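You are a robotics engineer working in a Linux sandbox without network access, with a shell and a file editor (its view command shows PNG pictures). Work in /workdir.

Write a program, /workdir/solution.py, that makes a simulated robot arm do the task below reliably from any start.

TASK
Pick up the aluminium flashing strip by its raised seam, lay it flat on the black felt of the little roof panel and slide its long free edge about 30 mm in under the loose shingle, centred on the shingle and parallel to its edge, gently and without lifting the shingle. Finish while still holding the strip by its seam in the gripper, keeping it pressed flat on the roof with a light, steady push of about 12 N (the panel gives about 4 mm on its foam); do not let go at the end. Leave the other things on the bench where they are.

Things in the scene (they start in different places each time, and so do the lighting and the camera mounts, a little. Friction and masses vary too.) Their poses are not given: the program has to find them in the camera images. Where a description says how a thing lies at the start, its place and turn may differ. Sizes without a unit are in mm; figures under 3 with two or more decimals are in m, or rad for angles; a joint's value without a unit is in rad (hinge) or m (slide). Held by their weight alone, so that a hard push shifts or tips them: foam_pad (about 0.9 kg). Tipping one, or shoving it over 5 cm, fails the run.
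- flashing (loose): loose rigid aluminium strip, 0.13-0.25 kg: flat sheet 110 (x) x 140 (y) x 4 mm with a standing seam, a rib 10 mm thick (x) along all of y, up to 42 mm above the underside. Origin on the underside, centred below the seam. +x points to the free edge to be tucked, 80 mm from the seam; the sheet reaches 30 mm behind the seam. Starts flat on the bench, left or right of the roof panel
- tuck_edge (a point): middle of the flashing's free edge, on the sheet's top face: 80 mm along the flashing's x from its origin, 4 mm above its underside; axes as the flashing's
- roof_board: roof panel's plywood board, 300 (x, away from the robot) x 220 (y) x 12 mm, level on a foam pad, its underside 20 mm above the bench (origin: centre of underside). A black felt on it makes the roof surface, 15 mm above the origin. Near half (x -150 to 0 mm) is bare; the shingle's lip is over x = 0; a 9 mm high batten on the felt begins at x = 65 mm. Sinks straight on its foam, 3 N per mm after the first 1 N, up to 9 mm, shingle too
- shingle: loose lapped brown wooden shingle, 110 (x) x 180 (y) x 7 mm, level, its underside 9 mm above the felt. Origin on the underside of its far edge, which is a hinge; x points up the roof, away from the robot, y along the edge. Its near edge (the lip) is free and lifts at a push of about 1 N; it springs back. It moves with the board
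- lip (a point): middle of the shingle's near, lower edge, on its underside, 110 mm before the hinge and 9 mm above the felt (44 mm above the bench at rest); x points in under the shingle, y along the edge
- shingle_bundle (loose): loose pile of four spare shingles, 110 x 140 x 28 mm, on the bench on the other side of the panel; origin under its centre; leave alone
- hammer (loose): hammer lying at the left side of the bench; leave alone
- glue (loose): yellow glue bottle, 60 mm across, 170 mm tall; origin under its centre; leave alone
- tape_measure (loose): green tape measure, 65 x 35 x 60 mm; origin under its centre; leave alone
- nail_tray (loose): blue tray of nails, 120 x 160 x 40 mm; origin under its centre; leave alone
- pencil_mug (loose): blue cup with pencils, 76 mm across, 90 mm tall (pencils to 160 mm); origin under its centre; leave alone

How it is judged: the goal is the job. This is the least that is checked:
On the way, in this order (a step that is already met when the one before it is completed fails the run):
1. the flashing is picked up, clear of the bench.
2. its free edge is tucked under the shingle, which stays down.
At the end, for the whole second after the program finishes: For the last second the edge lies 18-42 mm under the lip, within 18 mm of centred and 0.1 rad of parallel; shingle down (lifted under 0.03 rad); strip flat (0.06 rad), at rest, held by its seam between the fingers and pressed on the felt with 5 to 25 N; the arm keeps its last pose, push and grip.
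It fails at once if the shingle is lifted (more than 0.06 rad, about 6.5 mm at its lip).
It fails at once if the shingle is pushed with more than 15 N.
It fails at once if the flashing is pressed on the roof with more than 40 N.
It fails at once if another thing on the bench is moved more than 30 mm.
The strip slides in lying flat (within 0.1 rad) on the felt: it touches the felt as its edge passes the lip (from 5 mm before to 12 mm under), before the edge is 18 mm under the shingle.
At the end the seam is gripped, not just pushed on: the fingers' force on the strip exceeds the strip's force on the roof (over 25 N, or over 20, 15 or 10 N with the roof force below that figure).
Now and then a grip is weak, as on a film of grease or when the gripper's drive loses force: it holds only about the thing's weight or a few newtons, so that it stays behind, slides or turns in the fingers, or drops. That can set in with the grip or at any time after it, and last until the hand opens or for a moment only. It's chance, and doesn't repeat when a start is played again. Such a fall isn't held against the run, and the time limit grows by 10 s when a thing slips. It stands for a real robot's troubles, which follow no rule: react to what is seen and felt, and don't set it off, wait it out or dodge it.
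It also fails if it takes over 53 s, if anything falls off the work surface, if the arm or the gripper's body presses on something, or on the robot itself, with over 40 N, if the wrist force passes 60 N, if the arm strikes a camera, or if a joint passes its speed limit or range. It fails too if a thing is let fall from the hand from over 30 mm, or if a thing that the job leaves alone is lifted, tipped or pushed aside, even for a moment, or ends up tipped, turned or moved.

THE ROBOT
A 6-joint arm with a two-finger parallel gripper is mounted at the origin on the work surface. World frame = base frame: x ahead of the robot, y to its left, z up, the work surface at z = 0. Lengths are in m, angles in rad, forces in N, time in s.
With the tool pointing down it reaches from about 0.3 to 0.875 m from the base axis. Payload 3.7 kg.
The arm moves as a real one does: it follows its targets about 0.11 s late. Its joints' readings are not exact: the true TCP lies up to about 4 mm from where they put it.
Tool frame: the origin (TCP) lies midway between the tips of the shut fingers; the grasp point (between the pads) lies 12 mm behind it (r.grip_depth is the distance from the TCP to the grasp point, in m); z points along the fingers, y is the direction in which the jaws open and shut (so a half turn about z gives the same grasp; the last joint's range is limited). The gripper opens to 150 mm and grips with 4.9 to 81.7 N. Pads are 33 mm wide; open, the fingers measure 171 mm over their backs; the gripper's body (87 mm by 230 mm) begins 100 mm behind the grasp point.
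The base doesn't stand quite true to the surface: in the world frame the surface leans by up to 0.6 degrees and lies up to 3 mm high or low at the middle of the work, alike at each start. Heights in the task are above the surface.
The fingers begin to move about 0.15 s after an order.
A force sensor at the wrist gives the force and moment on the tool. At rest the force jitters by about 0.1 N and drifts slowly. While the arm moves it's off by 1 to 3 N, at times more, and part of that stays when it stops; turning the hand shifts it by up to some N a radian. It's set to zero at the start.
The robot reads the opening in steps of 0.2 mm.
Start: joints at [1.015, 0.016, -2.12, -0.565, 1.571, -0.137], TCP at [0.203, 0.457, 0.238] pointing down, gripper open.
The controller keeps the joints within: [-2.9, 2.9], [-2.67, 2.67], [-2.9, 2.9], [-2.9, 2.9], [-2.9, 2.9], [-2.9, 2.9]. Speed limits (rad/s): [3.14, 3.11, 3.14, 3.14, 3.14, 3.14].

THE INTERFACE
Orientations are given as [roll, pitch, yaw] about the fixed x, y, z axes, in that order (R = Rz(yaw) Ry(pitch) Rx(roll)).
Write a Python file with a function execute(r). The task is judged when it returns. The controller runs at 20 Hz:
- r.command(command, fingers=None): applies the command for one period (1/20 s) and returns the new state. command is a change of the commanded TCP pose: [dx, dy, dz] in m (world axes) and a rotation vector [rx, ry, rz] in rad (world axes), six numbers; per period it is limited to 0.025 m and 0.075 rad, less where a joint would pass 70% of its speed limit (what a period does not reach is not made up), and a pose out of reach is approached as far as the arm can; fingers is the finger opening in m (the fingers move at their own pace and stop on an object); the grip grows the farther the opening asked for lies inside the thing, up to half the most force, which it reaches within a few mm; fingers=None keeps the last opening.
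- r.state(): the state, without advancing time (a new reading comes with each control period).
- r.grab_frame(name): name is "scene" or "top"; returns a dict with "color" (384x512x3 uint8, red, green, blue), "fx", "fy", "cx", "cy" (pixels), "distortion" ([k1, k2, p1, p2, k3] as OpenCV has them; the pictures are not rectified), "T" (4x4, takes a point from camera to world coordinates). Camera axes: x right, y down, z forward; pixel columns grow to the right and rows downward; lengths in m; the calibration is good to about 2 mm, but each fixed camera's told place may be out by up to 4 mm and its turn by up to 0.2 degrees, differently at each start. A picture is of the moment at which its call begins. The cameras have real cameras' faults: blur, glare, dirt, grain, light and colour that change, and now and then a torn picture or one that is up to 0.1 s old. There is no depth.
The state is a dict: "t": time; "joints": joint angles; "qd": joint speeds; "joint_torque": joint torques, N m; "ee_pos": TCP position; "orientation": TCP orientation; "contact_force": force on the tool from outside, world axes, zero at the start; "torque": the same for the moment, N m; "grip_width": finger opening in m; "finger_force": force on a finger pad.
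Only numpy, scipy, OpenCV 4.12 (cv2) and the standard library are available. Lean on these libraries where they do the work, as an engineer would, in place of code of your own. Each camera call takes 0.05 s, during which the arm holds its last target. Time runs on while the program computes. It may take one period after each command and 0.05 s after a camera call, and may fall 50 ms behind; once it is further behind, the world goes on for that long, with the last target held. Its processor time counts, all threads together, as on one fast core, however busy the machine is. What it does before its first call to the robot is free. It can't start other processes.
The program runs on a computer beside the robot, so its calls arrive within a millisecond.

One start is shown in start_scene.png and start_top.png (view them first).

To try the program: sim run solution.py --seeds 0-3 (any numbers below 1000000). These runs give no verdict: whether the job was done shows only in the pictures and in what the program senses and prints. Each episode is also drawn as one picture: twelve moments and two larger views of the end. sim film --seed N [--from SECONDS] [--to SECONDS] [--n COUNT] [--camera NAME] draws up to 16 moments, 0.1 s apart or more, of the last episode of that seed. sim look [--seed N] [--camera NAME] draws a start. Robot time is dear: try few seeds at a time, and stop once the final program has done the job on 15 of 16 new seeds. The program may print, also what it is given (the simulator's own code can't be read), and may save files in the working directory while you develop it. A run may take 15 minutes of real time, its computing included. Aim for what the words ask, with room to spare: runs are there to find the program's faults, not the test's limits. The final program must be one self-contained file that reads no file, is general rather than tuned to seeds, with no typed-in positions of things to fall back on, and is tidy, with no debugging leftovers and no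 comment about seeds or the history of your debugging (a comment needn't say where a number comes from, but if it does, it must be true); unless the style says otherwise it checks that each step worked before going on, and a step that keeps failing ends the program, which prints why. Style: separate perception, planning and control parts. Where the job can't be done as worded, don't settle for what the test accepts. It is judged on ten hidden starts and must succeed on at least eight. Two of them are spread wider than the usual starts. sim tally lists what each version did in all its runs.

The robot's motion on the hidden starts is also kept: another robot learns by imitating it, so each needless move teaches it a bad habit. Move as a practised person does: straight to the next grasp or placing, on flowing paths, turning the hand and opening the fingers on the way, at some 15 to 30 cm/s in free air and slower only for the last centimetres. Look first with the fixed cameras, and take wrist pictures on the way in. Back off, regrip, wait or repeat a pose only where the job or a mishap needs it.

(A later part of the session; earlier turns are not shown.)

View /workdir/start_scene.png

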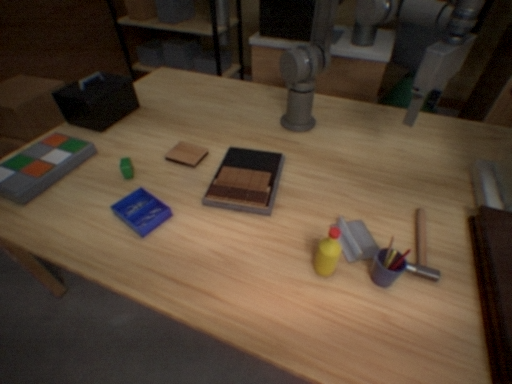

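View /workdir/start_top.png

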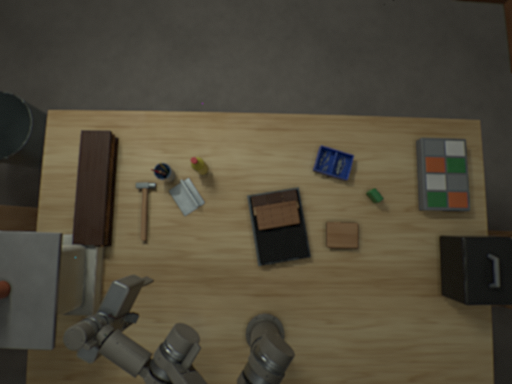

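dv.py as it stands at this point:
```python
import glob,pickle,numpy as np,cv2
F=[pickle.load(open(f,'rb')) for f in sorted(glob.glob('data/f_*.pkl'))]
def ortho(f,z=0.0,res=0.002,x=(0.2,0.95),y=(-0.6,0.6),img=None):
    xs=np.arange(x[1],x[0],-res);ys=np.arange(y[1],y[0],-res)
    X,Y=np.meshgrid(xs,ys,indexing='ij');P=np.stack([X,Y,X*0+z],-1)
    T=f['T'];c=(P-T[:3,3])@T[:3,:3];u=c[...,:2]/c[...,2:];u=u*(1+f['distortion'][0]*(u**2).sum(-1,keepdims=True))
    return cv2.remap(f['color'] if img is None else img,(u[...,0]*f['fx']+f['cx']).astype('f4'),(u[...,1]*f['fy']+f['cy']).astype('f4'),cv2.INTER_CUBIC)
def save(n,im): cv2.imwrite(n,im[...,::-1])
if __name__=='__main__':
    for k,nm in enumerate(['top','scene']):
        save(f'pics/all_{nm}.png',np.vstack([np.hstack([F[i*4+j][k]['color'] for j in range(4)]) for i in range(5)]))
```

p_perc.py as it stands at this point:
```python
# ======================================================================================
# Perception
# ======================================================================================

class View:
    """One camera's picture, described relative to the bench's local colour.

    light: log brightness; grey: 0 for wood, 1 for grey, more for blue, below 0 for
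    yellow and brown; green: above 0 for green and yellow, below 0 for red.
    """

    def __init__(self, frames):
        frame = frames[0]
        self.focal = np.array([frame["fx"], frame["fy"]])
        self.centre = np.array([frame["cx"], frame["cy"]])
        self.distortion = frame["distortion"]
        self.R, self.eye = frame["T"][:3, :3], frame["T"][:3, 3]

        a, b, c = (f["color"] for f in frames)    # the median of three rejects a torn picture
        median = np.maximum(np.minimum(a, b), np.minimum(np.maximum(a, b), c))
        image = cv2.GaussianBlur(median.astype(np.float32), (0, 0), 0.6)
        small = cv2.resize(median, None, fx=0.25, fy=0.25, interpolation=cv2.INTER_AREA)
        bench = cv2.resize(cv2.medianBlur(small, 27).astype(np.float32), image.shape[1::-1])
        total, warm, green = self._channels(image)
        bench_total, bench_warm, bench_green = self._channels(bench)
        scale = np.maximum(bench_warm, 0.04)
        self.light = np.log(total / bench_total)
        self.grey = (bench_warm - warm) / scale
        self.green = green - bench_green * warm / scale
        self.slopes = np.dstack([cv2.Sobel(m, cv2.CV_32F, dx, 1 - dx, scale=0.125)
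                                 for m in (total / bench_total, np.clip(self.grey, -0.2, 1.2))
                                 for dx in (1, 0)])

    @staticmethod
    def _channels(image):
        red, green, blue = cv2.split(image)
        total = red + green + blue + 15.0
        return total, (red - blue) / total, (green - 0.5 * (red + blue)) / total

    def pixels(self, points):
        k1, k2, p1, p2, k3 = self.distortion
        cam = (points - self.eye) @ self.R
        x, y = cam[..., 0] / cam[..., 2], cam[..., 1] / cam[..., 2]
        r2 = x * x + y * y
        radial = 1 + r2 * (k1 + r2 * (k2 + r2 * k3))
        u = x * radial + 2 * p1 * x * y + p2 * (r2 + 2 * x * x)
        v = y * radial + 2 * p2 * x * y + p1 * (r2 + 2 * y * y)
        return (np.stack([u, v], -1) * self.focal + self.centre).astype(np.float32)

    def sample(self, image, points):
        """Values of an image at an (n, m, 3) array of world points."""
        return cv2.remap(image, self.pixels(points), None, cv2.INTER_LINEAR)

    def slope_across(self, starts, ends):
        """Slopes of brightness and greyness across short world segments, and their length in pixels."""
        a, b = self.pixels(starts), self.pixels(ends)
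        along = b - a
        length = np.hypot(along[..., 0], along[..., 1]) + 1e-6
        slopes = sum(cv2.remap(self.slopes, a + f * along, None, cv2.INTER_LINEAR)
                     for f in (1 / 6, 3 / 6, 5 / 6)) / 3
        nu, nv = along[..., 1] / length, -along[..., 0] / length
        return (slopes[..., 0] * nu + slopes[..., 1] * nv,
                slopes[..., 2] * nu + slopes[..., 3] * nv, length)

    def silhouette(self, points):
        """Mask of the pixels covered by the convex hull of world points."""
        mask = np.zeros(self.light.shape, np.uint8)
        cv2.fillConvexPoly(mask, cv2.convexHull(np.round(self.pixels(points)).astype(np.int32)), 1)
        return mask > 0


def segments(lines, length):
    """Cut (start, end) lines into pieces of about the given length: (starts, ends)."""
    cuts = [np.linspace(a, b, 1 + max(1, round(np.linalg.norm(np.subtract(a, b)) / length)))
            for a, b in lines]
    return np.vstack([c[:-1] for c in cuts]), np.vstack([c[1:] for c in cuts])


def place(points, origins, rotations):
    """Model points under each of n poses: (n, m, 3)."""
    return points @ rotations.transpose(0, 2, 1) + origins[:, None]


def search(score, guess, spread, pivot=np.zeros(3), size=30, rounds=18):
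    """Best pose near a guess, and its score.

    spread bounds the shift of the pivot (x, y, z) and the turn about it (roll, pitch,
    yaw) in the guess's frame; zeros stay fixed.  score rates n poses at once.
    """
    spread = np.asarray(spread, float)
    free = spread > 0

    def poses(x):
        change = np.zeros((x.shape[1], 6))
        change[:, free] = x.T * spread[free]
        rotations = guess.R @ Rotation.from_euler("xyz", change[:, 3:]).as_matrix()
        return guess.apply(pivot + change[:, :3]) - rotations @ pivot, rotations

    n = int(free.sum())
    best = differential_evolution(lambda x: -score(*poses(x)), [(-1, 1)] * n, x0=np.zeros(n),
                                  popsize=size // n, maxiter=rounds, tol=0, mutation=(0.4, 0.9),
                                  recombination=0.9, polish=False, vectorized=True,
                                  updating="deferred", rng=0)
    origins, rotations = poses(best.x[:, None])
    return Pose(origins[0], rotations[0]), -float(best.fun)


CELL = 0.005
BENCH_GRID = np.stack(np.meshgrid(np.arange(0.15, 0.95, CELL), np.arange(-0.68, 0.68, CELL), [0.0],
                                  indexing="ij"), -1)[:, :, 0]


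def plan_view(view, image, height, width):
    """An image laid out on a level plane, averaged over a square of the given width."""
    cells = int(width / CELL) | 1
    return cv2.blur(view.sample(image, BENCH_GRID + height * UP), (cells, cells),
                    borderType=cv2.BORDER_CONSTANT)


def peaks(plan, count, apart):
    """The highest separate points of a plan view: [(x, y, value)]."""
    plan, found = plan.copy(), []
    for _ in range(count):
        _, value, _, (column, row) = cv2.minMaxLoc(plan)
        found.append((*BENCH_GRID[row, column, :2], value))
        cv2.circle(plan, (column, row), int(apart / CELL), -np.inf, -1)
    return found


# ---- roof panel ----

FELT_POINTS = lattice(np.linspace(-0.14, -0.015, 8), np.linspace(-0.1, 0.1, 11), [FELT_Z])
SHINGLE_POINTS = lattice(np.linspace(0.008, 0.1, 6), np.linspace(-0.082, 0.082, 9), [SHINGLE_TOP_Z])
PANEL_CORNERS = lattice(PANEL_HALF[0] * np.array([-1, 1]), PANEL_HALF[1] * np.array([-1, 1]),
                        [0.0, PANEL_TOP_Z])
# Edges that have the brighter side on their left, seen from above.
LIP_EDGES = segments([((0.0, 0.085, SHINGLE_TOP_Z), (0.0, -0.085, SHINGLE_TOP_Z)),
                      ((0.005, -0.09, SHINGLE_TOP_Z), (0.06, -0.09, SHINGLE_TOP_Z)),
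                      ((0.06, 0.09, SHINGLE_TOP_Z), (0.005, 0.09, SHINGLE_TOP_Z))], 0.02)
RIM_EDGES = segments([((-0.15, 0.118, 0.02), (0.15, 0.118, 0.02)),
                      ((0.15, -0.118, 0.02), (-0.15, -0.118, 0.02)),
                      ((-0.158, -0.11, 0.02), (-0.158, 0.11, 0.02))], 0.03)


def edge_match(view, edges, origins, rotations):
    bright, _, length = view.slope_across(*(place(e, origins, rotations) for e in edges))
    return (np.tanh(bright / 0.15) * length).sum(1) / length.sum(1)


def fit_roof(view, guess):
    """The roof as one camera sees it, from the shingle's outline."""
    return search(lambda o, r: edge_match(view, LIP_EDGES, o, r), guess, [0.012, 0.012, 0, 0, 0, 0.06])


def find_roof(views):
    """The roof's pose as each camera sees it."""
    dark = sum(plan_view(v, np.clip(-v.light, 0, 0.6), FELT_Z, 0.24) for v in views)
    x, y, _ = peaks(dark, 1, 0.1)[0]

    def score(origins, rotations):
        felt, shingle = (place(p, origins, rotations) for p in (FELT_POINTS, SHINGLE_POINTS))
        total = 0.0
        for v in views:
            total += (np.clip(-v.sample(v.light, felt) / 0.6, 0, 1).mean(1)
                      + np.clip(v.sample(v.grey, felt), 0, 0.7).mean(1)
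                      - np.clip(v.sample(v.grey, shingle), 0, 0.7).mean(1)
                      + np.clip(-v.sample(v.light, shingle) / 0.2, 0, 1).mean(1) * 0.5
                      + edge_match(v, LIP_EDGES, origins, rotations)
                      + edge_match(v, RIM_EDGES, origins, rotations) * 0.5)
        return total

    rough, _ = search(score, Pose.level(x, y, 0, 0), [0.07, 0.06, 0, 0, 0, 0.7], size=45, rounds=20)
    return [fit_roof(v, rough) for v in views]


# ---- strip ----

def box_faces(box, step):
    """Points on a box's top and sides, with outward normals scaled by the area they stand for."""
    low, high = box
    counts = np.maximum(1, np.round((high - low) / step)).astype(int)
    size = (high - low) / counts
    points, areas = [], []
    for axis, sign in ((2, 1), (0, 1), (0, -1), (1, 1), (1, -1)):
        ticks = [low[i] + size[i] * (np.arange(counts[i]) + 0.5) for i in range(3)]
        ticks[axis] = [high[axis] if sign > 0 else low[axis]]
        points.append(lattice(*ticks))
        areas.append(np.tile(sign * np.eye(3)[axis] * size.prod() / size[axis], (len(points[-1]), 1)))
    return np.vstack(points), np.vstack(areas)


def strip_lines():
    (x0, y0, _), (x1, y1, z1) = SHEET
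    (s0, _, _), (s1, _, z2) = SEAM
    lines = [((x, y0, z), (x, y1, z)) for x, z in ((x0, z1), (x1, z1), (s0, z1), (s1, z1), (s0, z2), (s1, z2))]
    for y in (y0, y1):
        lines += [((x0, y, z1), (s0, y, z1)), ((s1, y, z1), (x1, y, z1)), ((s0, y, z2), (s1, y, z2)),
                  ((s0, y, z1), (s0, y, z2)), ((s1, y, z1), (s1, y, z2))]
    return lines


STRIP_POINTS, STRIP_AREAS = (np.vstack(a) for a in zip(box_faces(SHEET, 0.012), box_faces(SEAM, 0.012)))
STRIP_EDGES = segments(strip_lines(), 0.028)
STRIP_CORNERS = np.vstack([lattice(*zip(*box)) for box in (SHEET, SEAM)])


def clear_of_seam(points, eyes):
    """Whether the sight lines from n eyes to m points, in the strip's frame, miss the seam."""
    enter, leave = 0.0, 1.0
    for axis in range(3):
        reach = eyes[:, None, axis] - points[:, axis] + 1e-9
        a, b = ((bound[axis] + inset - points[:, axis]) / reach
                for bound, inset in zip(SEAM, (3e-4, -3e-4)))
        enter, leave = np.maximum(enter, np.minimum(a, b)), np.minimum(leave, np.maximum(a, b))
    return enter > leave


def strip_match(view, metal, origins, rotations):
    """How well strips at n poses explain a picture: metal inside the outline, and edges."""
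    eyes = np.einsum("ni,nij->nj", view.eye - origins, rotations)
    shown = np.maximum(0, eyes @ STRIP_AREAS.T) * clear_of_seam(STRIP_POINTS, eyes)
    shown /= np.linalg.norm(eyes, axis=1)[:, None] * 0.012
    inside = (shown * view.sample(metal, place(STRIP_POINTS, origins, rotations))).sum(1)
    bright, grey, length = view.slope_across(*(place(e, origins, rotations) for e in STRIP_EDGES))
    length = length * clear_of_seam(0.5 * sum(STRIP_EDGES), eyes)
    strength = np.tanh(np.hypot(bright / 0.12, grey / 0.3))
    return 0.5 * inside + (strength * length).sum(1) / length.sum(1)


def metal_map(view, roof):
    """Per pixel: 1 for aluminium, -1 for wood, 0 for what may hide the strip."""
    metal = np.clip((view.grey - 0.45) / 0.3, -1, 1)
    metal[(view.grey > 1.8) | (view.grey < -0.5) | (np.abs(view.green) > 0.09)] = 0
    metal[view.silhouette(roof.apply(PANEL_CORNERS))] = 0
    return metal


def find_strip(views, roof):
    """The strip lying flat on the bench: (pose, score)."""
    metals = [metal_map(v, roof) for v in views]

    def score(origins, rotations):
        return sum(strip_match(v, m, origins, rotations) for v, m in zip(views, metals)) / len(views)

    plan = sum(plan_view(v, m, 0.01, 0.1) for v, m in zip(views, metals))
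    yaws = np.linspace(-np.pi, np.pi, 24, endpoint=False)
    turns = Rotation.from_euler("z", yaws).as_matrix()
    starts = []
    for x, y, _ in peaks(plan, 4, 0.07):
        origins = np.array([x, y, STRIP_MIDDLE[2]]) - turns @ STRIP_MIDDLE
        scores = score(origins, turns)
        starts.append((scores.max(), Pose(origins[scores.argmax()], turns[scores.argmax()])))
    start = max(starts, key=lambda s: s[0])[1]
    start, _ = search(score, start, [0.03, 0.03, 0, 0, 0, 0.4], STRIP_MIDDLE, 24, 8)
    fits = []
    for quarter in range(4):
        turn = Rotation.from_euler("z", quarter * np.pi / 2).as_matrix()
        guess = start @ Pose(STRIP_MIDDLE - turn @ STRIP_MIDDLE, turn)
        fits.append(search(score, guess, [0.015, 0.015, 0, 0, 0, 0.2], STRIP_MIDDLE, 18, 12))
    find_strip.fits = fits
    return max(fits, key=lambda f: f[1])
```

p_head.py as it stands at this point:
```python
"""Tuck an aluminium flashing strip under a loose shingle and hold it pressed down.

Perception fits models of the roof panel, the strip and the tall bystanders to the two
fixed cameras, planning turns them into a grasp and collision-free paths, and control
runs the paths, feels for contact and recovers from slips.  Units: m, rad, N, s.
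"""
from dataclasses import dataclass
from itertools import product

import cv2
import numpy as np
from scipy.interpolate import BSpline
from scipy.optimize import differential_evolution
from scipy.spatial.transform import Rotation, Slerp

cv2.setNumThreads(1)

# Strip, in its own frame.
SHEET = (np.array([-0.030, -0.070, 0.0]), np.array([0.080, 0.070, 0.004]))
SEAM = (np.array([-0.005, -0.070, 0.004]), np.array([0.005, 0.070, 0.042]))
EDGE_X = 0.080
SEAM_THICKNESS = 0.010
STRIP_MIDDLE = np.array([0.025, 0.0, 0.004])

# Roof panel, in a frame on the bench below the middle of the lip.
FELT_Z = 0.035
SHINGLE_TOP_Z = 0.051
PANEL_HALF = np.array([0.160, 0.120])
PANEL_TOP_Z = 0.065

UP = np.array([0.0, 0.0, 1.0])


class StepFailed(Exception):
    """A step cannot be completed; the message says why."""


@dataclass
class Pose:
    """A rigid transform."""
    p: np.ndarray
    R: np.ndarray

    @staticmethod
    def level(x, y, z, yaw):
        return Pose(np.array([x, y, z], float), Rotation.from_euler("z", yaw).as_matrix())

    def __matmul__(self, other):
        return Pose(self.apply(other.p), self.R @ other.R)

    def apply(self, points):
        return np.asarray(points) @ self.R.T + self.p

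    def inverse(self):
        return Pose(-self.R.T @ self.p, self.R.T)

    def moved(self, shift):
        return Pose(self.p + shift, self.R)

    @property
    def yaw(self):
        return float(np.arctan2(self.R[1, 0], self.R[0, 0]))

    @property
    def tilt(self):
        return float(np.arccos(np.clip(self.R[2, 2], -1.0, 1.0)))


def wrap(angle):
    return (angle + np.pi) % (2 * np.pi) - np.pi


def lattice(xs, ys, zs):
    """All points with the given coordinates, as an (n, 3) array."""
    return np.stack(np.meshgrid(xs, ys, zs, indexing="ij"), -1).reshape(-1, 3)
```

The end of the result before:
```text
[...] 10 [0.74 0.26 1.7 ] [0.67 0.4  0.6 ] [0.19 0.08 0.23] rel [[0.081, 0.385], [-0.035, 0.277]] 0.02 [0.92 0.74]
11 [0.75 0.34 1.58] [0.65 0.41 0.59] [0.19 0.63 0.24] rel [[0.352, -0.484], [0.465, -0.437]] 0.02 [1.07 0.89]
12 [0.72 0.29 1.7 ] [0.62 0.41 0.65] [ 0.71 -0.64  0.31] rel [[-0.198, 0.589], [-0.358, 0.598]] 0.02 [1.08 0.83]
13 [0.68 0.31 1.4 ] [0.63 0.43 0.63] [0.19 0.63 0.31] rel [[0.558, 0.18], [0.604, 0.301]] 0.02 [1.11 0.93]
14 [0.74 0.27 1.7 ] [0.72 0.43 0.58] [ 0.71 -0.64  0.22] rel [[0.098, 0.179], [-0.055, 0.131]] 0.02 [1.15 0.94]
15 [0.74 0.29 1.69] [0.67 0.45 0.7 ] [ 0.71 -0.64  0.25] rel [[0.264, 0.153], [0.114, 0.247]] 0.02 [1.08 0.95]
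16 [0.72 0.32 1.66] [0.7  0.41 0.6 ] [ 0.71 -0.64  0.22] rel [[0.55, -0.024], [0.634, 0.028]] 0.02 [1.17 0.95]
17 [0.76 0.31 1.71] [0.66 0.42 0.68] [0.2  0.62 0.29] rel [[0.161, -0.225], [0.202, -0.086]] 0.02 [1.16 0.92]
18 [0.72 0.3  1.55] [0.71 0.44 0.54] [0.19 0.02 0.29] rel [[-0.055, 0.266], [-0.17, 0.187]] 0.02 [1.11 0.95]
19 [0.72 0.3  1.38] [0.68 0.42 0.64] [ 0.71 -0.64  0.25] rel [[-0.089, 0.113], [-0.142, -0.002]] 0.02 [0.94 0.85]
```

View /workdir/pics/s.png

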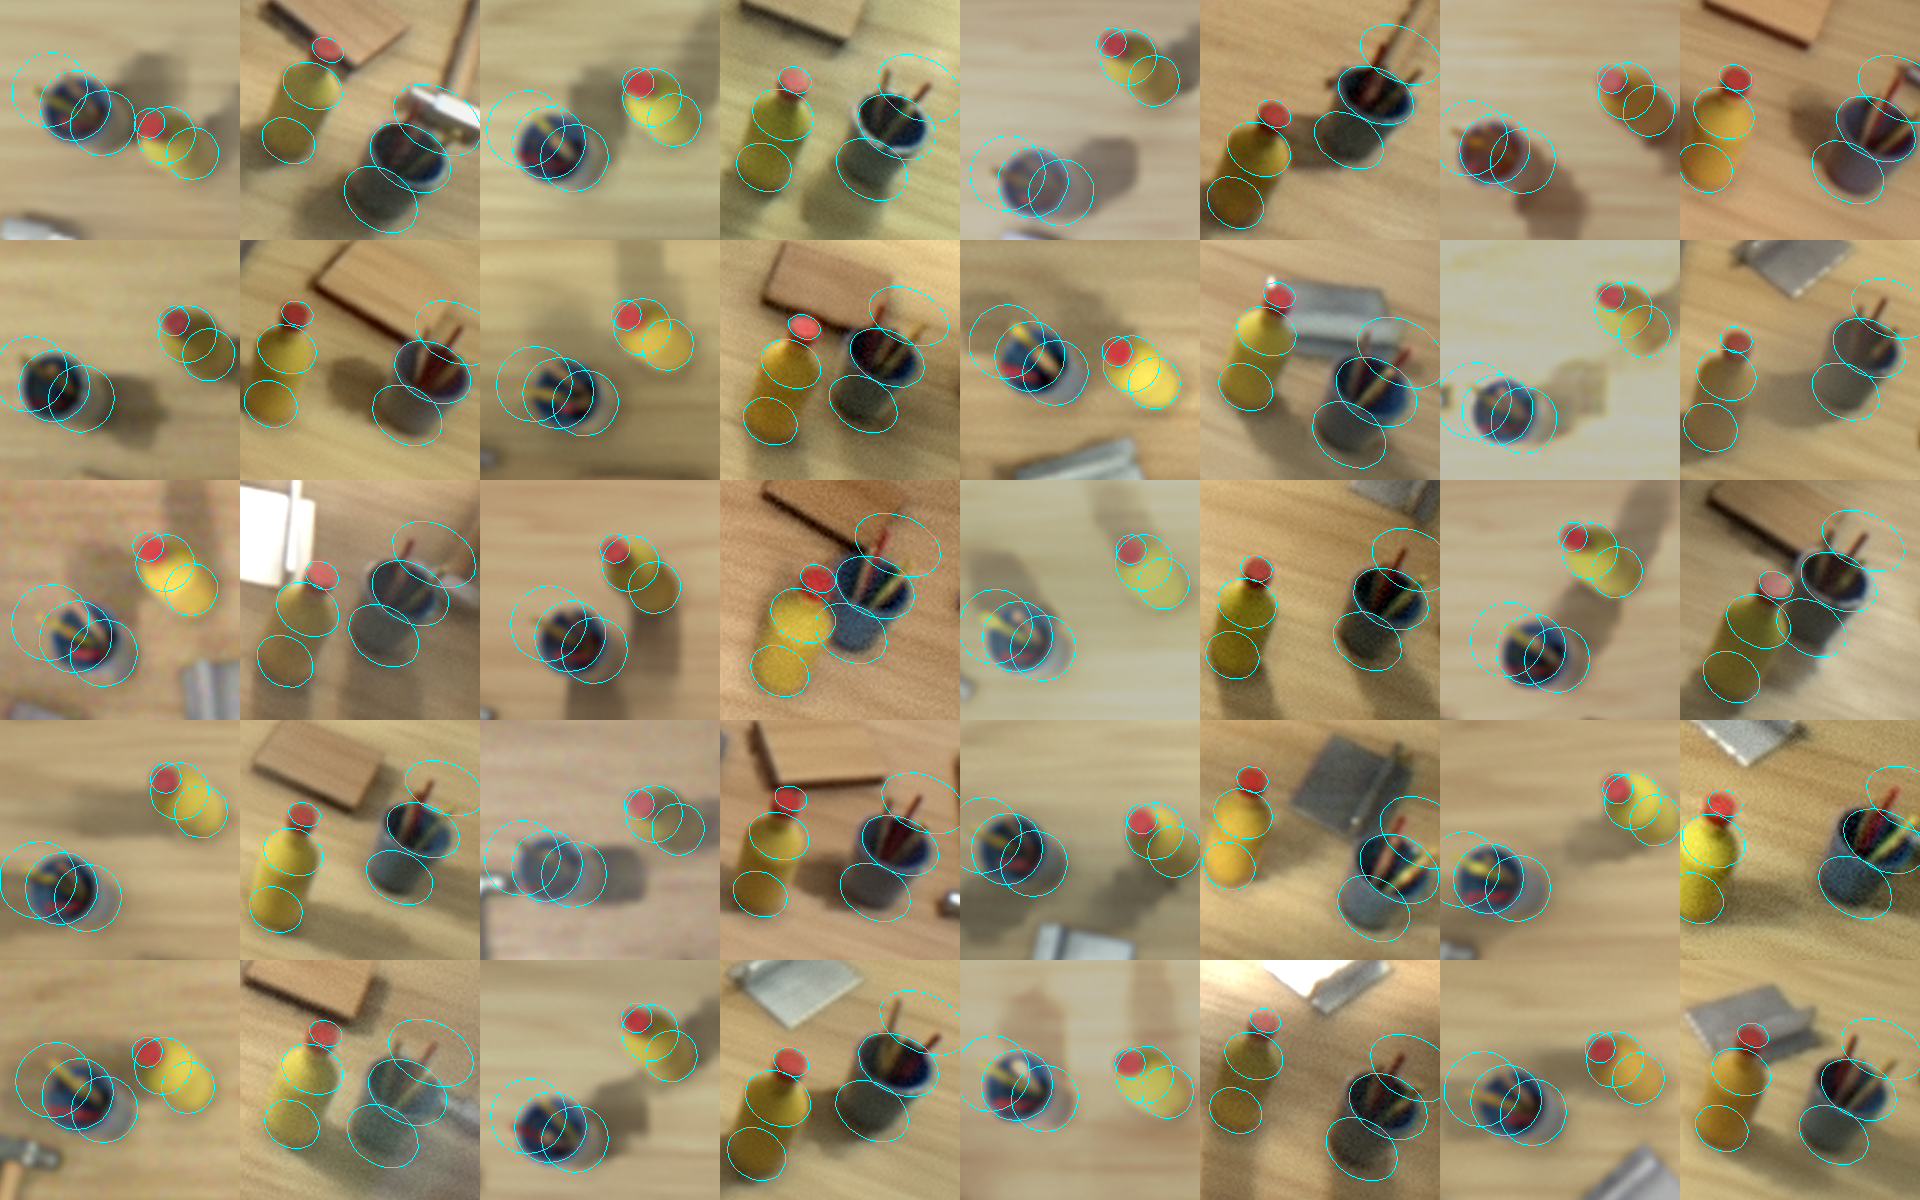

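```bash
cd /workdir; python3 - <<'E'
s=open('p_perc.py').read()
i=s.index('def find_roof'); j=s.index('# ---- strip ----')
body=s[i:j]
body=body.replace('''    """The roof's pose as each camera sees it."""''','''    """The roof's pose, averaged over the cameras."""''')
body=body.replace('''    return [fit_roof(v, rough) for v in views]
''','''    fits = [fit_roof(v, rough) for v in views]
    weights = np.array([max(quality - 0.25, 0.0) for _, quality in fits])
    if weights.sum() < 0.2:
        raise StepFailed("the shingle's lip is not visible")
    x, y, yaw = np.average([(*pose.p[:2], pose.yaw) for pose, _ in fits], axis=0, weights=weights)
    roof = Pose.level(x, y, 0, yaw)
    return roof, [(roof.p - pose.p) * (weight > 0) for (pose, _), weight in zip(fits, weights)]
''').replace('''    """The roof's pose, averaged over the cameras."""''','''    """The roof's pose, and for each camera the shift that makes it agree with that pose."""''')
s=s[:i]+body+s[j:]
s=s.replace('def __init__(self, frames):','def __init__(self, frames, shift=0.0):').replace('frame["T"][:3, 3]\n','frame["T"][:3, 3] + shift\n')
s=s[:s.index('def metal_map')]
s+='''def metal_map(view, roof, before=None, hand=None):
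    """Per pixel: 1 for aluminium, -1 for anything else, 0 where the strip could be hidden.

    The felt is as grey as the strip, so on the panel only what has become brighter since
    the view before counts; without such a view the panel is left out.
    """
    metal = np.clip((view.grey - 0.45) / 0.3, -1, 1)
    metal[(view.grey > 1.8) | (view.grey < -0.5) | (np.abs(view.green) > 0.09)] = 0
    panel = view.silhouette(roof.apply(PANEL_CORNERS))
    if before is None:
        metal[panel] = 0
    else:
        brighter = np.clip((view.light - before.light - 0.3) / 0.2, -1, 1)
        metal[panel] = np.where(before.grey > 0.45, brighter, metal)[panel]
    if hand is not None:
        for low, high in hand_boxes(SEAM_THICKNESS):
            metal[view.silhouette(hand.apply(lattice(*zip(low - 0.004, high + 0.004))))] = 0
    return metal


def strip_scorer(views, metals):
    return lambda origins, rotations: sum(strip_match(v, m, origins, rotations)
                                          for v, m in zip(views, metals)) / len(views)


def quarter_turns(pose):
    """The four ways a strip could lie about the same middle."""
    turns = Rotation.from_euler("z", np.arange(4) * np.pi / 2).as_matrix()
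    return [pose @ Pose(STRIP_MIDDLE - turn @ STRIP_MIDDLE, turn) for turn in turns]


def find_level_strip(views, metals, height):
    """The strip lying level at the given height: (pose, score)."""
    score = strip_scorer(views, metals)
    plan = sum(plan_view(v, m, height + 0.01, 0.1) for v, m in zip(views, metals))
    turns = Rotation.from_euler("z", np.linspace(-np.pi, np.pi, 24, endpoint=False)).as_matrix()
    starts = []
    for x, y, _ in peaks(plan, 4, 0.07):
        origins = np.array([x, y, height + STRIP_MIDDLE[2]]) - turns @ STRIP_MIDDLE
        scores = score(origins, turns)
        starts.append((Pose(origins[scores.argmax()], turns[scores.argmax()]), scores.max()))
    start, _ = search(score, best_of(starts)[0], [0.03, 0.03, 0, 0, 0, 0.4], STRIP_MIDDLE, 24, 8)
    return best_of(search(score, guess, [0.015, 0.015, 0, 0, 0, 0.2], STRIP_MIDDLE, 18, 12)
                   for guess in quarter_turns(start))


def find_fallen_strip(views, metals):
    """The strip on the bench, on the felt or leaning on something: (pose, score)."""
    score = strip_scorer(views, metals)
    level = [find_level_strip(views, metals, height) for height in (0.0, FELT_Z)]
    start = best_of(level)[0]
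    start = start.moved((0.03 - start.p[2]) * UP)
    start, _ = best_of(search(score, guess, [0.035, 0.035, 0.03, 0.7, 0.7, 0.5], STRIP_MIDDLE, 60, 25)
                       for guess in quarter_turns(start))
    leaning = search(score, start, [0.008, 0.008, 0.008, 0.2, 0.2, 0.15], STRIP_MIDDLE, 48, 25)
    if leaning[0].tilt > 0.12 and leaning[1] > best_of(level)[1] + 0.04:
        return leaning
    return best_of(level)


# ---- other things on the bench ----

# Spheres (height, radius) that enclose a thing standing on the bench.
GLUE_SPHERES = [(0.02, 0.033), (0.05, 0.033), (0.08, 0.033), (0.11, 0.033), (0.135, 0.024), (0.159, 0.018)]
CUP_SPHERES = [(0.02, 0.042), (0.045, 0.042), (0.07, 0.043), (0.11, 0.036), (0.14, 0.035)]
TAPE_SPHERES = [(0.015, 0.04), (0.04, 0.042)]
TRAY_SPHERES = [(-0.14, 0.2)]


def find_bystanders(views, roof, strip):
    """Spheres (x, y, z, radius) around the glue bottle, pencil cup, tape measure and nail tray."""
    def evidence(images, levels):
        return sum(plan_view(v, image, height, width) for v, image in zip(views, images)
                   for height, width in levels) / (len(views) * len(levels))

    free = [~(v.silhouette(roof.apply(PANEL_CORNERS)) | v.silhouette(strip.apply(STRIP_CORNERS)))
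            for v in views]
    yellow = [np.clip(-v.grey / 0.5, 0, 1) * np.clip(v.green / 0.03 + 0.5, 0, 1) * f for v, f in zip(views, free)]
    red = [np.clip(-v.green / 0.12, 0, 1) for v in views]
    green = [np.clip(v.green / 0.12, 0, 1) * np.clip(v.grey + 0.3, 0, 1) for v in views]
    free = [f & (v.green < 0.09) for v, f in zip(views, free)]
    blue = [np.clip(v.grey - 0.6, 0, 1) * f for v, f in zip(views, free)]
    dark = [np.clip(-v.light - 0.2, 0, 0.5) * f for v, f in zip(views, free)]

    glue, = peaks(evidence(yellow, [(0.04, 0.05), (0.09, 0.05)]) + evidence(red, [(0.162, 0.025)]), 1, 0)
    tape, = peaks(evidence(green, [(0.045, 0.05)]), 1, 0)
    tray, = peaks(evidence(blue, [(0.03, 0.12)]), 1, 0)
    tray_box = lattice([-0.1, 0.1], [-0.11, 0.11], [0.0, 0.04]) + (*tray[:2], 0.0)
    rest = [(b + d) * ~v.silhouette(tray_box) for v, b, d in zip(views, blue, dark)]
    cup, = peaks(evidence(rest, [(0.03, 0.07), (0.085, 0.075)]), 1, 0)
    things = ((glue, GLUE_SPHERES), (cup, CUP_SPHERES), (tape, TAPE_SPHERES), (tray, TRAY_SPHERES))
    return np.array([(x, y, z, radius) for (x, y, _), spheres in things for z, radius in spheres])


class Eyes:
    """Takes pictures and keeps what is known about the bench."""

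    CAMERAS = ("top", "scene")
    SURE = 0.6    # a strip that is really there scores about 1

    def __init__(self, robot):
        self.robot = robot
        self.roof = self.bystanders = self.first = self.shifts = None

    def _view(self, name):
        shift = self.shifts[name] if self.shifts else 0.0
        return View([self.robot.grab_frame(name) for _ in range(3)], shift)

    def survey(self):
        """Find everything on the bench; returns the strip's pose."""
        self.shifts = None
        views = [self._view(name) for name in self.CAMERAS]
        self.roof, shifts = find_roof(views)
        for view, shift in zip(views, shifts):
            view.eye = view.eye + shift
        self.first, self.shifts = dict(zip(self.CAMERAS, views)), dict(zip(self.CAMERAS, shifts))
        strip, score = find_level_strip(views, [metal_map(v, self.roof) for v in views], 0.0)
        if score < self.SURE:
            raise StepFailed(f"no strip seen on the bench (best match {score:.2f})")
        self.bystanders = find_bystanders(views, self.roof, strip)
        return strip

    def find_again(self, hand):
        """The strip's pose after it has left the hand."""
        views = [self._view(name) for name in self.CAMERAS]
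        metals = [metal_map(v, self.roof, self.first[name], hand) for v, name in zip(views, self.CAMERAS)]
        strip, score = find_fallen_strip(views, metals)
        if score < self.SURE:
            raise StepFailed(f"the strip is not seen lying seam up (best match {score:.2f})")
        return strip

    def strip_on_roof(self, expected, hand):
        """The held strip's pose relative to the roof, both measured in one picture.

        Errors of the camera's place and of the arm's readings cancel in this measurement.
        """
        view = self._view("scene")
        roof, quality = fit_roof(view, self.roof)
        score = strip_scorer([view], [metal_map(view, self.roof, self.first["scene"], hand)])
        strip, match = search(score, expected, [0.016, 0.03, 0, 0.15, 0, 0], size=30, rounds=16)
        self.dbg = (quality, match, roof, strip)
        return roof.inverse() @ strip


'''
s=s.replace('''CELL = 0.005''','''def best_of(fits):
    return max(fits, key=lambda fit: fit[1])


CELL = 0.005''')
open('p_perc.py','w').write(s)
h=open('p_head.py').read()
h=h.replace('''def lattice(''','''def hand_boxes(opening):
    """The fingers and the gripper's body as (low, high) boxes in the tool frame."""
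    fingers = np.array([0.0165, opening / 2 + 0.012, 0.0])
    return [(-fingers - 0.112 * UP, fingers),
            (np.array([-0.0435, -0.115, -0.25]), np.array([0.0435, 0.115, -0.112]))]


def lattice(''')
open('p_head.py','w').write(h)
E
cat > p_plan.py <<'E'
# ======================================================================================
# Planning
# ======================================================================================

PERIOD = 0.05
FREE_SPEED = 0.28
TURN_SPEED = 1.25
OPENING = 0.05           # finger opening for the approach
TIP_CLEARANCE = 0.011    # finger tips above the sheet
MARGIN = 0.018           # wanted between the hand or strip and anything else
STANDOFF = 0.028         # the free edge lands this far before the lip
TUCK_DEPTH = 0.030
WRIST_RANGE = 2.6
SHOULDER_OFFSET = 0.068  # the arm's plane passes this far beside the base axis
INNER_REACH = 0.36


def obstacle_spheres(roof, bystanders):
    """Everything to keep clear of, as spheres (x, y, z, radius); the panel is a cloud of points."""
    ys = np.linspace(-PANEL_HALF[1], PANEL_HALF[1], 7)
    panel = np.vstack([lattice(np.linspace(-PANEL_HALF[0], PANEL_HALF[0], 9), ys[[0, -1]], [0.015]),
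                       lattice(np.linspace(-0.15, -0.03, 4), ys * 0.92, [FELT_Z]),
                       lattice([0.0, 0.04, 0.08], ys * 0.8, [SHINGLE_TOP_Z]),
                       lattice([0.11, 0.15], ys * 0.9, [PANEL_TOP_Z])])
    return np.vstack([bystanders, np.c_[roof.apply(panel), np.zeros(len(panel))]])


def clearance(origins, rotations, boxes, spheres):
    """For each of n frames, the least distance from the boxes it carries to the spheres."""
    local = (spheres[:, :3] - origins[:, None]) @ rotations
    gaps = [np.linalg.norm(local - np.clip(local, low, high), axis=-1) - spheres[:, 3] for low, high in boxes]
    return np.min(gaps, axis=(0, 2))


def wrist_angle(tool):
    """The last joint's angle for a tool pose that points roughly down."""
    x, y, _ = tool.p
    base = np.arctan2(y, x) - np.arcsin(SHOULDER_OFFSET / np.hypot(x, y))
    return wrap(base - heading(tool))


def heading(tool):
    """The tool's yaw, taken from the jaws' direction so that leaning along the seam does not alter it."""
    return np.arctan2(tool.R[0, 1], -tool.R[1, 1])


def turn_between(start, goal):
    """The change of heading that keeps the last joint within its range."""
    swing = wrap(np.arctan2(goal.p[1], goal.p[0]) - np.arctan2(start.p[1], start.p[0]))
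    rough = swing - (wrist_angle(goal) - wrist_angle(start))
    return rough + wrap(heading(goal) - heading(start) - rough)


def landing_pose(roof):
    """The strip flat on the felt, ready to slide in."""
    return roof @ Pose.level(-EDGE_X - STANDOFF, 0.0, FELT_Z, 0.0)


def plan_grasp(tool, strip, roof, spheres):
    """The tool's pose in the strip's frame.

    Upright on the middle of the seam if there is room; otherwise shifted and leaning
    along the seam, away from whatever the gripper's body would meet.
    """
    options = []
    for side, shift, lean in product((1, -1), (0, -0.015, 0.015, -0.03, 0.03), np.arange(-4, 5) * 0.14):
        height = SHEET[1][2] + TIP_CLEARANCE + 0.0165 * abs(np.sin(lean))
        turn = Rotation.from_euler("x", lean) * Rotation.from_euler("xz", [np.pi, side * np.pi / 2])
        grasp = Pose(np.array([0.0, shift, height]), turn.as_matrix())
        pick, put = strip @ grasp, landing_pose(roof) @ grasp
        if abs(wrist_angle(pick)) > WRIST_RANGE:
            continue
        room = clearance(pick.p[None], pick.R[None], hand_boxes(OPENING)[1:], spheres)[0]
        turning = abs(turn_between(tool, pick)) + 1.5 * abs(turn_between(pick, put))
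        cost = 1000 * max(0.0, MARGIN - room) + 3 * abs(lean) + 50 * abs(shift) + 0.3 * turning
        options.append((cost, room, grasp))
    _, room, grasp = min(options, key=lambda option: option[0])
    if room < 0.003:
        raise StepFailed("no grasp of the seam keeps the gripper clear of the other things")
    return grasp


class Path:
    """A smooth tool path: a spline through a corridor of points, turning on the way."""

    SAMPLES = 60

    def __init__(self, start, goal, corridor, window):
        points = np.array([start.p, *corridor, goal.p])
        degree = min(3, len(points) - 1)
        knots = np.r_[[0] * degree, np.linspace(0, 1, len(points) - degree + 1), [1] * degree]
        self.curve = BSpline(knots, points, degree)
        self.window = window
        self.turn = turn_between(start, goal)
        unturned = Rotation.from_euler("z", -self.turn).as_matrix() @ goal.R
        self.leaning = Slerp([0, 1], Rotation.from_matrix([start.R, unturned]))
        self.grid = np.linspace(0, 1, self.SAMPLES)

    def at(self, progress):
        share = np.clip((progress - self.window[0]) / (self.window[1] - self.window[0]), 0, 1)
        share = share * share * (3 - 2 * share)
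        return self.curve(progress), Rotation.from_euler("z", share * self.turn) * self.leaning(share)

    def times(self, end_speed, slow_zone):
        """When each sample is reached, going gently away from the start and over the last stretch."""
        points, turns = self.at(self.grid)
        steps = np.linalg.norm(np.diff(points, axis=0), axis=1)
        angles = (turns[1:] * turns[:-1].inv()).magnitude()
        done = np.cumsum(steps) - steps / 2
        speed = np.minimum.reduce([np.full_like(done, FREE_SPEED), 0.08 + 4 * done,
                                   end_speed + 4 * np.maximum(0, steps.sum() - done - slow_zone)])
        return np.r_[0, np.cumsum(np.maximum(steps / speed, angles / TURN_SPEED) + 1e-6)]

    def poses(self, end_speed, slow_zone):
        """One pose per control period."""
        times = self.times(end_speed, slow_zone)
        ease = np.hanning(8)
        clock = np.arange(-len(ease) + 2, times[-1] / PERIOD + len(ease) - 1) * PERIOD
        progress = np.convolve(np.interp(clock, times, self.grid), ease / ease.sum(), "valid")
        points, turns = self.at(np.clip(progress, 0, 1))
        return [Pose(p, R) for p, R in zip(points, turns.as_matrix())]


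def plan_path(start, goal, rise, drop, spheres, opening, grasp=None):
    """The quickest clear path from a family that leaves by rise and arrives along drop.

    rise and drop are vectors pointing away from the start and the goal.  With a grasp
    given, the strip is in the hand.
    """
    def room(points, rotations):
        gaps = clearance(points, rotations, hand_boxes(opening), spheres)
        if grasp is not None:
            held = grasp.inverse()
            gaps = np.minimum(gaps, clearance(points + rotations @ held.p, rotations @ held.R, (SHEET, SEAM), spheres))
        return gaps

    ends = np.array([start.p, goal.p])
    at_ends = room(ends, np.array([start.R, goal.R]))
    options = []
    for extra, pull, window in product((0.0, 0.04, 0.09, 0.14), (0.0, 0.06, 0.12), ((0.2, 0.8), (0.38, 0.82))):
        leave, arrive = start.p + rise + extra * UP * rise.any(), goal.p + drop + extra * UP * (grasp is None)
        middle = (leave + arrive) / 2
        reach = np.hypot(*middle[:2])
        middle[:2] *= max(reach - pull, INNER_REACH + 0.1 * np.linalg.norm(arrive - leave)) / reach
        corridor = [start.p + rise / 2, leave] if rise.any() else []
        path = Path(start, goal, corridor + [middle, arrive, goal.p + drop / 2], window if rise.any() else (window[0] - 0.2, 0.7))
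        points, turns = path.at(path.grid)
        # Near its ends a path cannot have more room than the ends themselves.
        away = np.linalg.norm(points[:, None] - ends, axis=-1)
        wanted = np.minimum(MARGIN, (at_ends - 0.003 + 0.05 * away).min(1))
        shortfall = max(0.0, (wanted - room(points, turns.as_matrix())).max())
        options.append((500 * shortfall + path.times(0.05, 0.0)[-1], shortfall, path))
        if not options[1:] and shortfall == 0:
            break
    _, shortfall, path = min(options, key=lambda option: option[0])
    if shortfall > 0.012:
        raise StepFailed("no path keeps clear of the other things")
    return path


E
cat > p_ctl.py <<'E'
class Arm:
    def __init__(self, robot):
        self.robot = robot
        self.state = robot.state()
        self.target = self.tool

    @property
    def tool(self):
        return Pose(np.array(self.state["ee_pos"]), Rotation.from_euler("xyz", self.state["orientation"]).as_matrix())

    def step(self, target=None, fingers=None):
        target = target or self.target
        turn = Rotation.from_matrix(target.R @ self.target.R.T).as_rotvec()
        self.state = self.robot.command(np.r_[target.p - self.target.p, turn], fingers)
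        self.target = target


def execute(r):
    eyes, arm = Eyes(r), Arm(r)
    strip = eyes.survey()
    spheres = obstacle_spheres(eyes.roof, eyes.bystanders)
    grasp = plan_grasp(arm.target, strip, eyes.roof, spheres)
    print('grasp',grasp.p,Rotation.from_matrix(grasp.R).as_euler('xyz').round(2),strip.p,strip.yaw,eyes.roof.p,eyes.roof.yaw)
    path = plan_path(arm.target, strip @ grasp, 0*UP, 0.1*UP, spheres, OPENING)
    r.mark('approach')
    for p in path.poses(0.06, 0.015): arm.step(p, OPENING)
    r.mark('close')
    for i in range(16): arm.step(None, 0.0)
    land = landing_pose(eyes.roof) @ grasp
    r.mark('carry')
    path = plan_path(arm.target, land.moved(-0.008*UP), 0.08*UP, 0.07*UP, spheres, 0.01, grasp)
    hist=[]
    for p in path.poses(0.035, 0.03):
        arm.step(p); f=arm.state['contact_force'][2]
        if p.p[2]<land.p[2]+0.02 and len(hist)>30 and f-np.median(hist[-8:-2])>3: break
        hist.append(f)
    tare=np.median(hist[-8:-2]); print('tare',tare,'contact z',arm.tool.p[2]-land.p[2])
    r.mark('touch')
    arm.step(arm.target.moved((arm.tool.p[2]-0.001-arm.target.p[2])*UP))
    def hold(F,d=0): arm.step(arm.target.moved(d+UP*5e-5*(arm.state['contact_force'][2]-tare-F)))
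    for i in range(10): hold(7)
    rel=eyes.strip_on_roof(arm.tool@grasp.inverse(),arm.tool)
    kin=eyes.roof.inverse()@arm.tool@grasp.inverse()
    print('rel',rel.p*1e3,Rotation.from_matrix(rel.R).as_euler('xyz'),'kin',kin.p*1e3,eyes.dbg[:2])
    r.mark('slide')
    ex=eyes.roof.R[:,0]; p0=arm.tool.p
    for i in range(38): hold(7,ex*0.002)
    r.mark('batten')
    for i in range(3): hold(7,ex*0.0005)
    f0=arm.state['contact_force']@ex
    for i in range(80):
        hold(7,ex*0.0005)
        if arm.state['contact_force']@ex<f0-3: break
    d=(arm.tool.p-p0)@ex
    print('BATTEN true edge at landing %.1f  vision %.1f  kin %.1f'%(65-d*1e3,rel.p[0]*1e3+80,kin.p[0]*1e3+80))
    r.mark('back')
    for i in range(18): hold(7,-ex*0.002)
    for i in range(20): hold(12)
E
cat > p_dev.py <<'E'

import pickle, os, time
_execute = execute
class Rec:
    def __init__(s,r): s.r=r; s.log=[]; s.frames=[]; s.marks=[]; s.grip_depth=r.grip_depth
    def state(s): return s.r.state()
    def mark(s,n): s.marks.append((n,len(s.log),s.r.state()['t']))
    def command(s,c,fingers=None):
        st=s.r.command(c,fingers); s.log.append((np.array(c),fingers,dict(st))); return st
    def grab_frame(s,n):
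        f=s.r.grab_frame(n); s.frames.append(dict(f,name=n,i=len(s.log))); return f
def execute(r):
    q=Rec(r); s0=r.state()
    try: _execute(q)
    finally:
        tag='%04d'%(int(abs(q.frames[0]['T'][:3,3].sum())*1e6)%10000)
        print('log',tag,[(n,round(t,2)) for n,i,t in q.marks])
        pickle.dump((s0,q.log,q.frames,q.marks),open('data/r_%s.pkl'%tag,'wb'))
E
cat > build.sh <<'E'
cat p_head.py p_perc.py p_plan.py p_ctl.py > solution.py; cat solution.py p_dev.py > dev.py
E
cat > t3.py <<'E'
from dv import *
import time
exec(open('solution.py').read())
class R0:
    def __init__(s,fr): s.fr={'top':fr[0::2],'scene':fr[1::2]}; s.n={'top':0,'scene':0}
    def grab_frame(s,n): s.n[n]+=1; return s.fr[n][s.n[n]%4]
tool=Pose(np.array([.2032,.4566,.2383]),Rotation.from_euler('xyz',[np.pi,0,1.152]).as_matrix())
print(wrist_angle(tool))
for i,fr in enumerate(F):
    e=Eyes(R0(fr));t0=time.process_time();s=e.survey();t1=time.process_time();sp=obstacle_spheres(e.roof,e.bystanders)
    g=plan_grasp(tool,s,e.roof,sp);t2=time.process_time()
    a=plan_path(tool,s@g,0*UP,.1*UP,sp,OPENING);t3=time.process_time()
    c=plan_path(s@g,(landing_pose(e.roof)@g).moved(-.008*UP),.08*UP,.07*UP,sp,.01,g);t4=time.process_time()
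    A=a.poses(.06,.015);C=c.poses(.035,.03)
    mc=lambda P:clearance(np.array([p.p for p in P]),np.array([p.R for p in P]),hand_boxes(.05),e.bystanders).min()
    print(i,'shift %.3f lean %.2f'%(g.p[1],np.arccos(-g.R[2,2])),'turn %.2f %.2f'%(a.turn,c.turn),'T %.1f %.1f'%(len(A)/20,len(C)/20),'zmax %.3f'%max(p.p[2] for p in C),'rmin %.3f'%min(np.hypot(*p.p[:2]) for p in A+C),'q6 %.2f'%max(abs(wrist_angle(p)) for p in A+C),'clr %.3f %.3f'%(mc(A),mc(C)),'tape',e.bystanders[-2,:2].round(2),'cpu',np.diff([t0,t1,t2,t3,t4]).round(2))
E
sh build.sh; OMP_NUM_THREADS=1 OPENBLAS_NUM_THREADS=1 python3 t3.py
```

```text
-0.136400506464895
0 shift 0.000 lean 0.00 turn -0.08 0.31 T 3.6 2.9 zmax 0.106 rmin 0.416 q6 1.48 clr 0.054 0.054 tape [ 0.6  -0.49] cpu [0.27 0.01 0.   0.  ]
1 shift 0.000 lean 0.00 turn -2.05 -0.50 T 4.5 3.4 zmax 0.106 rmin 0.384 q6 1.18 clr 0.081 0.081 tape [ 0.6  -0.51] cpu [0.22 0.01 0.   0.  ]
2 shift 0.000 lean 0.00 turn 1.25 -0.92 T 2.5 2.8 zmax 0.106 rmin 0.431 q6 2.13 clr 0.195 0.159 tape [ 0.64 -0.46] cpu [0.23 0.01 0.   0.  ]
3 shift 0.000 lean 0.00 turn -0.93 -1.77 T 4.5 3.5 zmax 0.106 rmin 0.395 q6 1.48 clr 0.040 0.040 tape [ 0.59 -0.58] cpu [0.22 0.01 0.   0.  ]
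4 shift 0.000 lean 0.00 turn -0.13 0.39 T 3.6 2.8 zmax 0.106 rmin 0.401 q6 1.57 clr 0.103 0.103 tape [ 0.6  -0.46] cpu [0.23 0.01 0.   0.  ]
5 shift 0.000 lean 0.00 turn -1.85 -1.06 T 4.3 3.1 zmax 0.106 rmin 0.392 q6 1.49 clr 0.111 0.111 tape [ 0.64 -0.5 ] cpu [0.24 0.01 0.   0.  ]
6 shift -0.030 lean 0.56 turn 0.72 -3.33 T 2.5 4.7 zmax 0.115 rmin 0.396 q6 1.35 clr 0.024 0.018 tape [ 0.61 -0.49] cpu [0.24 0.01 0.   0.  ]
7 shift 0.000 lean 0.00 turn 1.53 -1.00 T 2.6 2.9 zmax 0.106 rmin 0.436 q6 2.25 clr 0.089 0.089 tape [ 0.56 -0.5 ] cpu [0.22 0.01 0.   0.  ]
8 shift 0.000 lean 0.00 turn -0.99 1.36 T 2.7 3.1 zmax 0.106 rmin 0.433 q6 1.55 clr 0.024 0.024 tape [ 0.55 -0.47] cpu [0.22 0.01 0.   0.  ]
9 shift 0.000 lean 0.00 turn -0.29 -2.54 T 4.2 4.0 zmax 0.106 rmin 0.389 q6 1.69 clr 0.063 0.063 tape [ 0.62 -0.5 ] cpu [0.22 0.01 0.   0.  ]
10 shift 0.000 lean 0.00 turn -1.41 1.64 T 2.4 3.6 zmax 0.106 rmin 0.359 q6 1.72 clr 0.197 0.197 tape [ 0.57 -0.51] cpu [0.22 0.01 0.   0.  ]
11 shift 0.000 lean 0.00 turn -0.59 -2.28 T 3.8 3.8 zmax 0.106 rmin 0.409 q6 1.75 clr 0.041 0.041 tape [ 0.61 -0.47] cpu [0.24 0.01 0.   0.  ]
12 shift 0.000 lean 0.00 turn -0.40 0.69 T 3.8 2.8 zmax 0.106 rmin 0.390 q6 1.68 clr 0.137 0.137 tape [ 0.63 -0.43] cpu [0.23 0.01 0.   0.  ]
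13 shift 0.000 lean 0.00 turn -1.97 -0.86 T 3.7 3.0 zmax 0.106 rmin 0.385 q6 1.73 clr 0.101 0.101 tape [ 0.64 -0.46] cpu [0.24 0.01 0.   0.  ]
14 shift 0.000 lean 0.00 turn -1.36 1.93 T 2.7 3.7 zmax 0.106 rmin 0.450 q6 2.10 clr 0.058 0.058 tape [ 0.62 -0.48] cpu [0.24 0.01 0.   0.  ]
15 shift 0.000 lean 0.00 turn -0.15 0.39 T 2.2 3.1 zmax 0.106 rmin 0.461 q6 1.68 clr 0.153 0.153 tape [ 0.61 -0.54] cpu [0.22 0.01 0.   0.  ]
16 shift 0.000 lean 0.00 turn -1.45 -1.34 T 3.8 3.1 zmax 0.106 rmin 0.412 q6 1.62 clr 0.045 0.045 tape [ 0.62 -0.53] cpu [0.22 0.01 0.   0.  ]
17 shift 0.000 lean 0.00 turn 1.46 -1.11 T 2.6 3.1 zmax 0.106 rmin 0.399 q6 2.23 clr 0.062 0.062 tape [ 0.61 -0.46] cpu [0.21 0.01 0.   0.  ]
18 shift 0.000 lean 0.00 turn -1.74 1.99 T 2.8 3.6 zmax 0.106 rmin 0.374 q6 1.67 clr 0.116 0.116 tape [ 0.63 -0.45] cpu [0.21 0.01 0.   0.  ]
19 shift -0.030 lean 0.56 turn -1.97 2.21 T 3.1 3.8 zmax 0.115 rmin 0.492 q6 1.70 clr 0.022 0.022 tape [ 0.57 -0.52] cpu [0.21 0.01 0.   0.  ]
```

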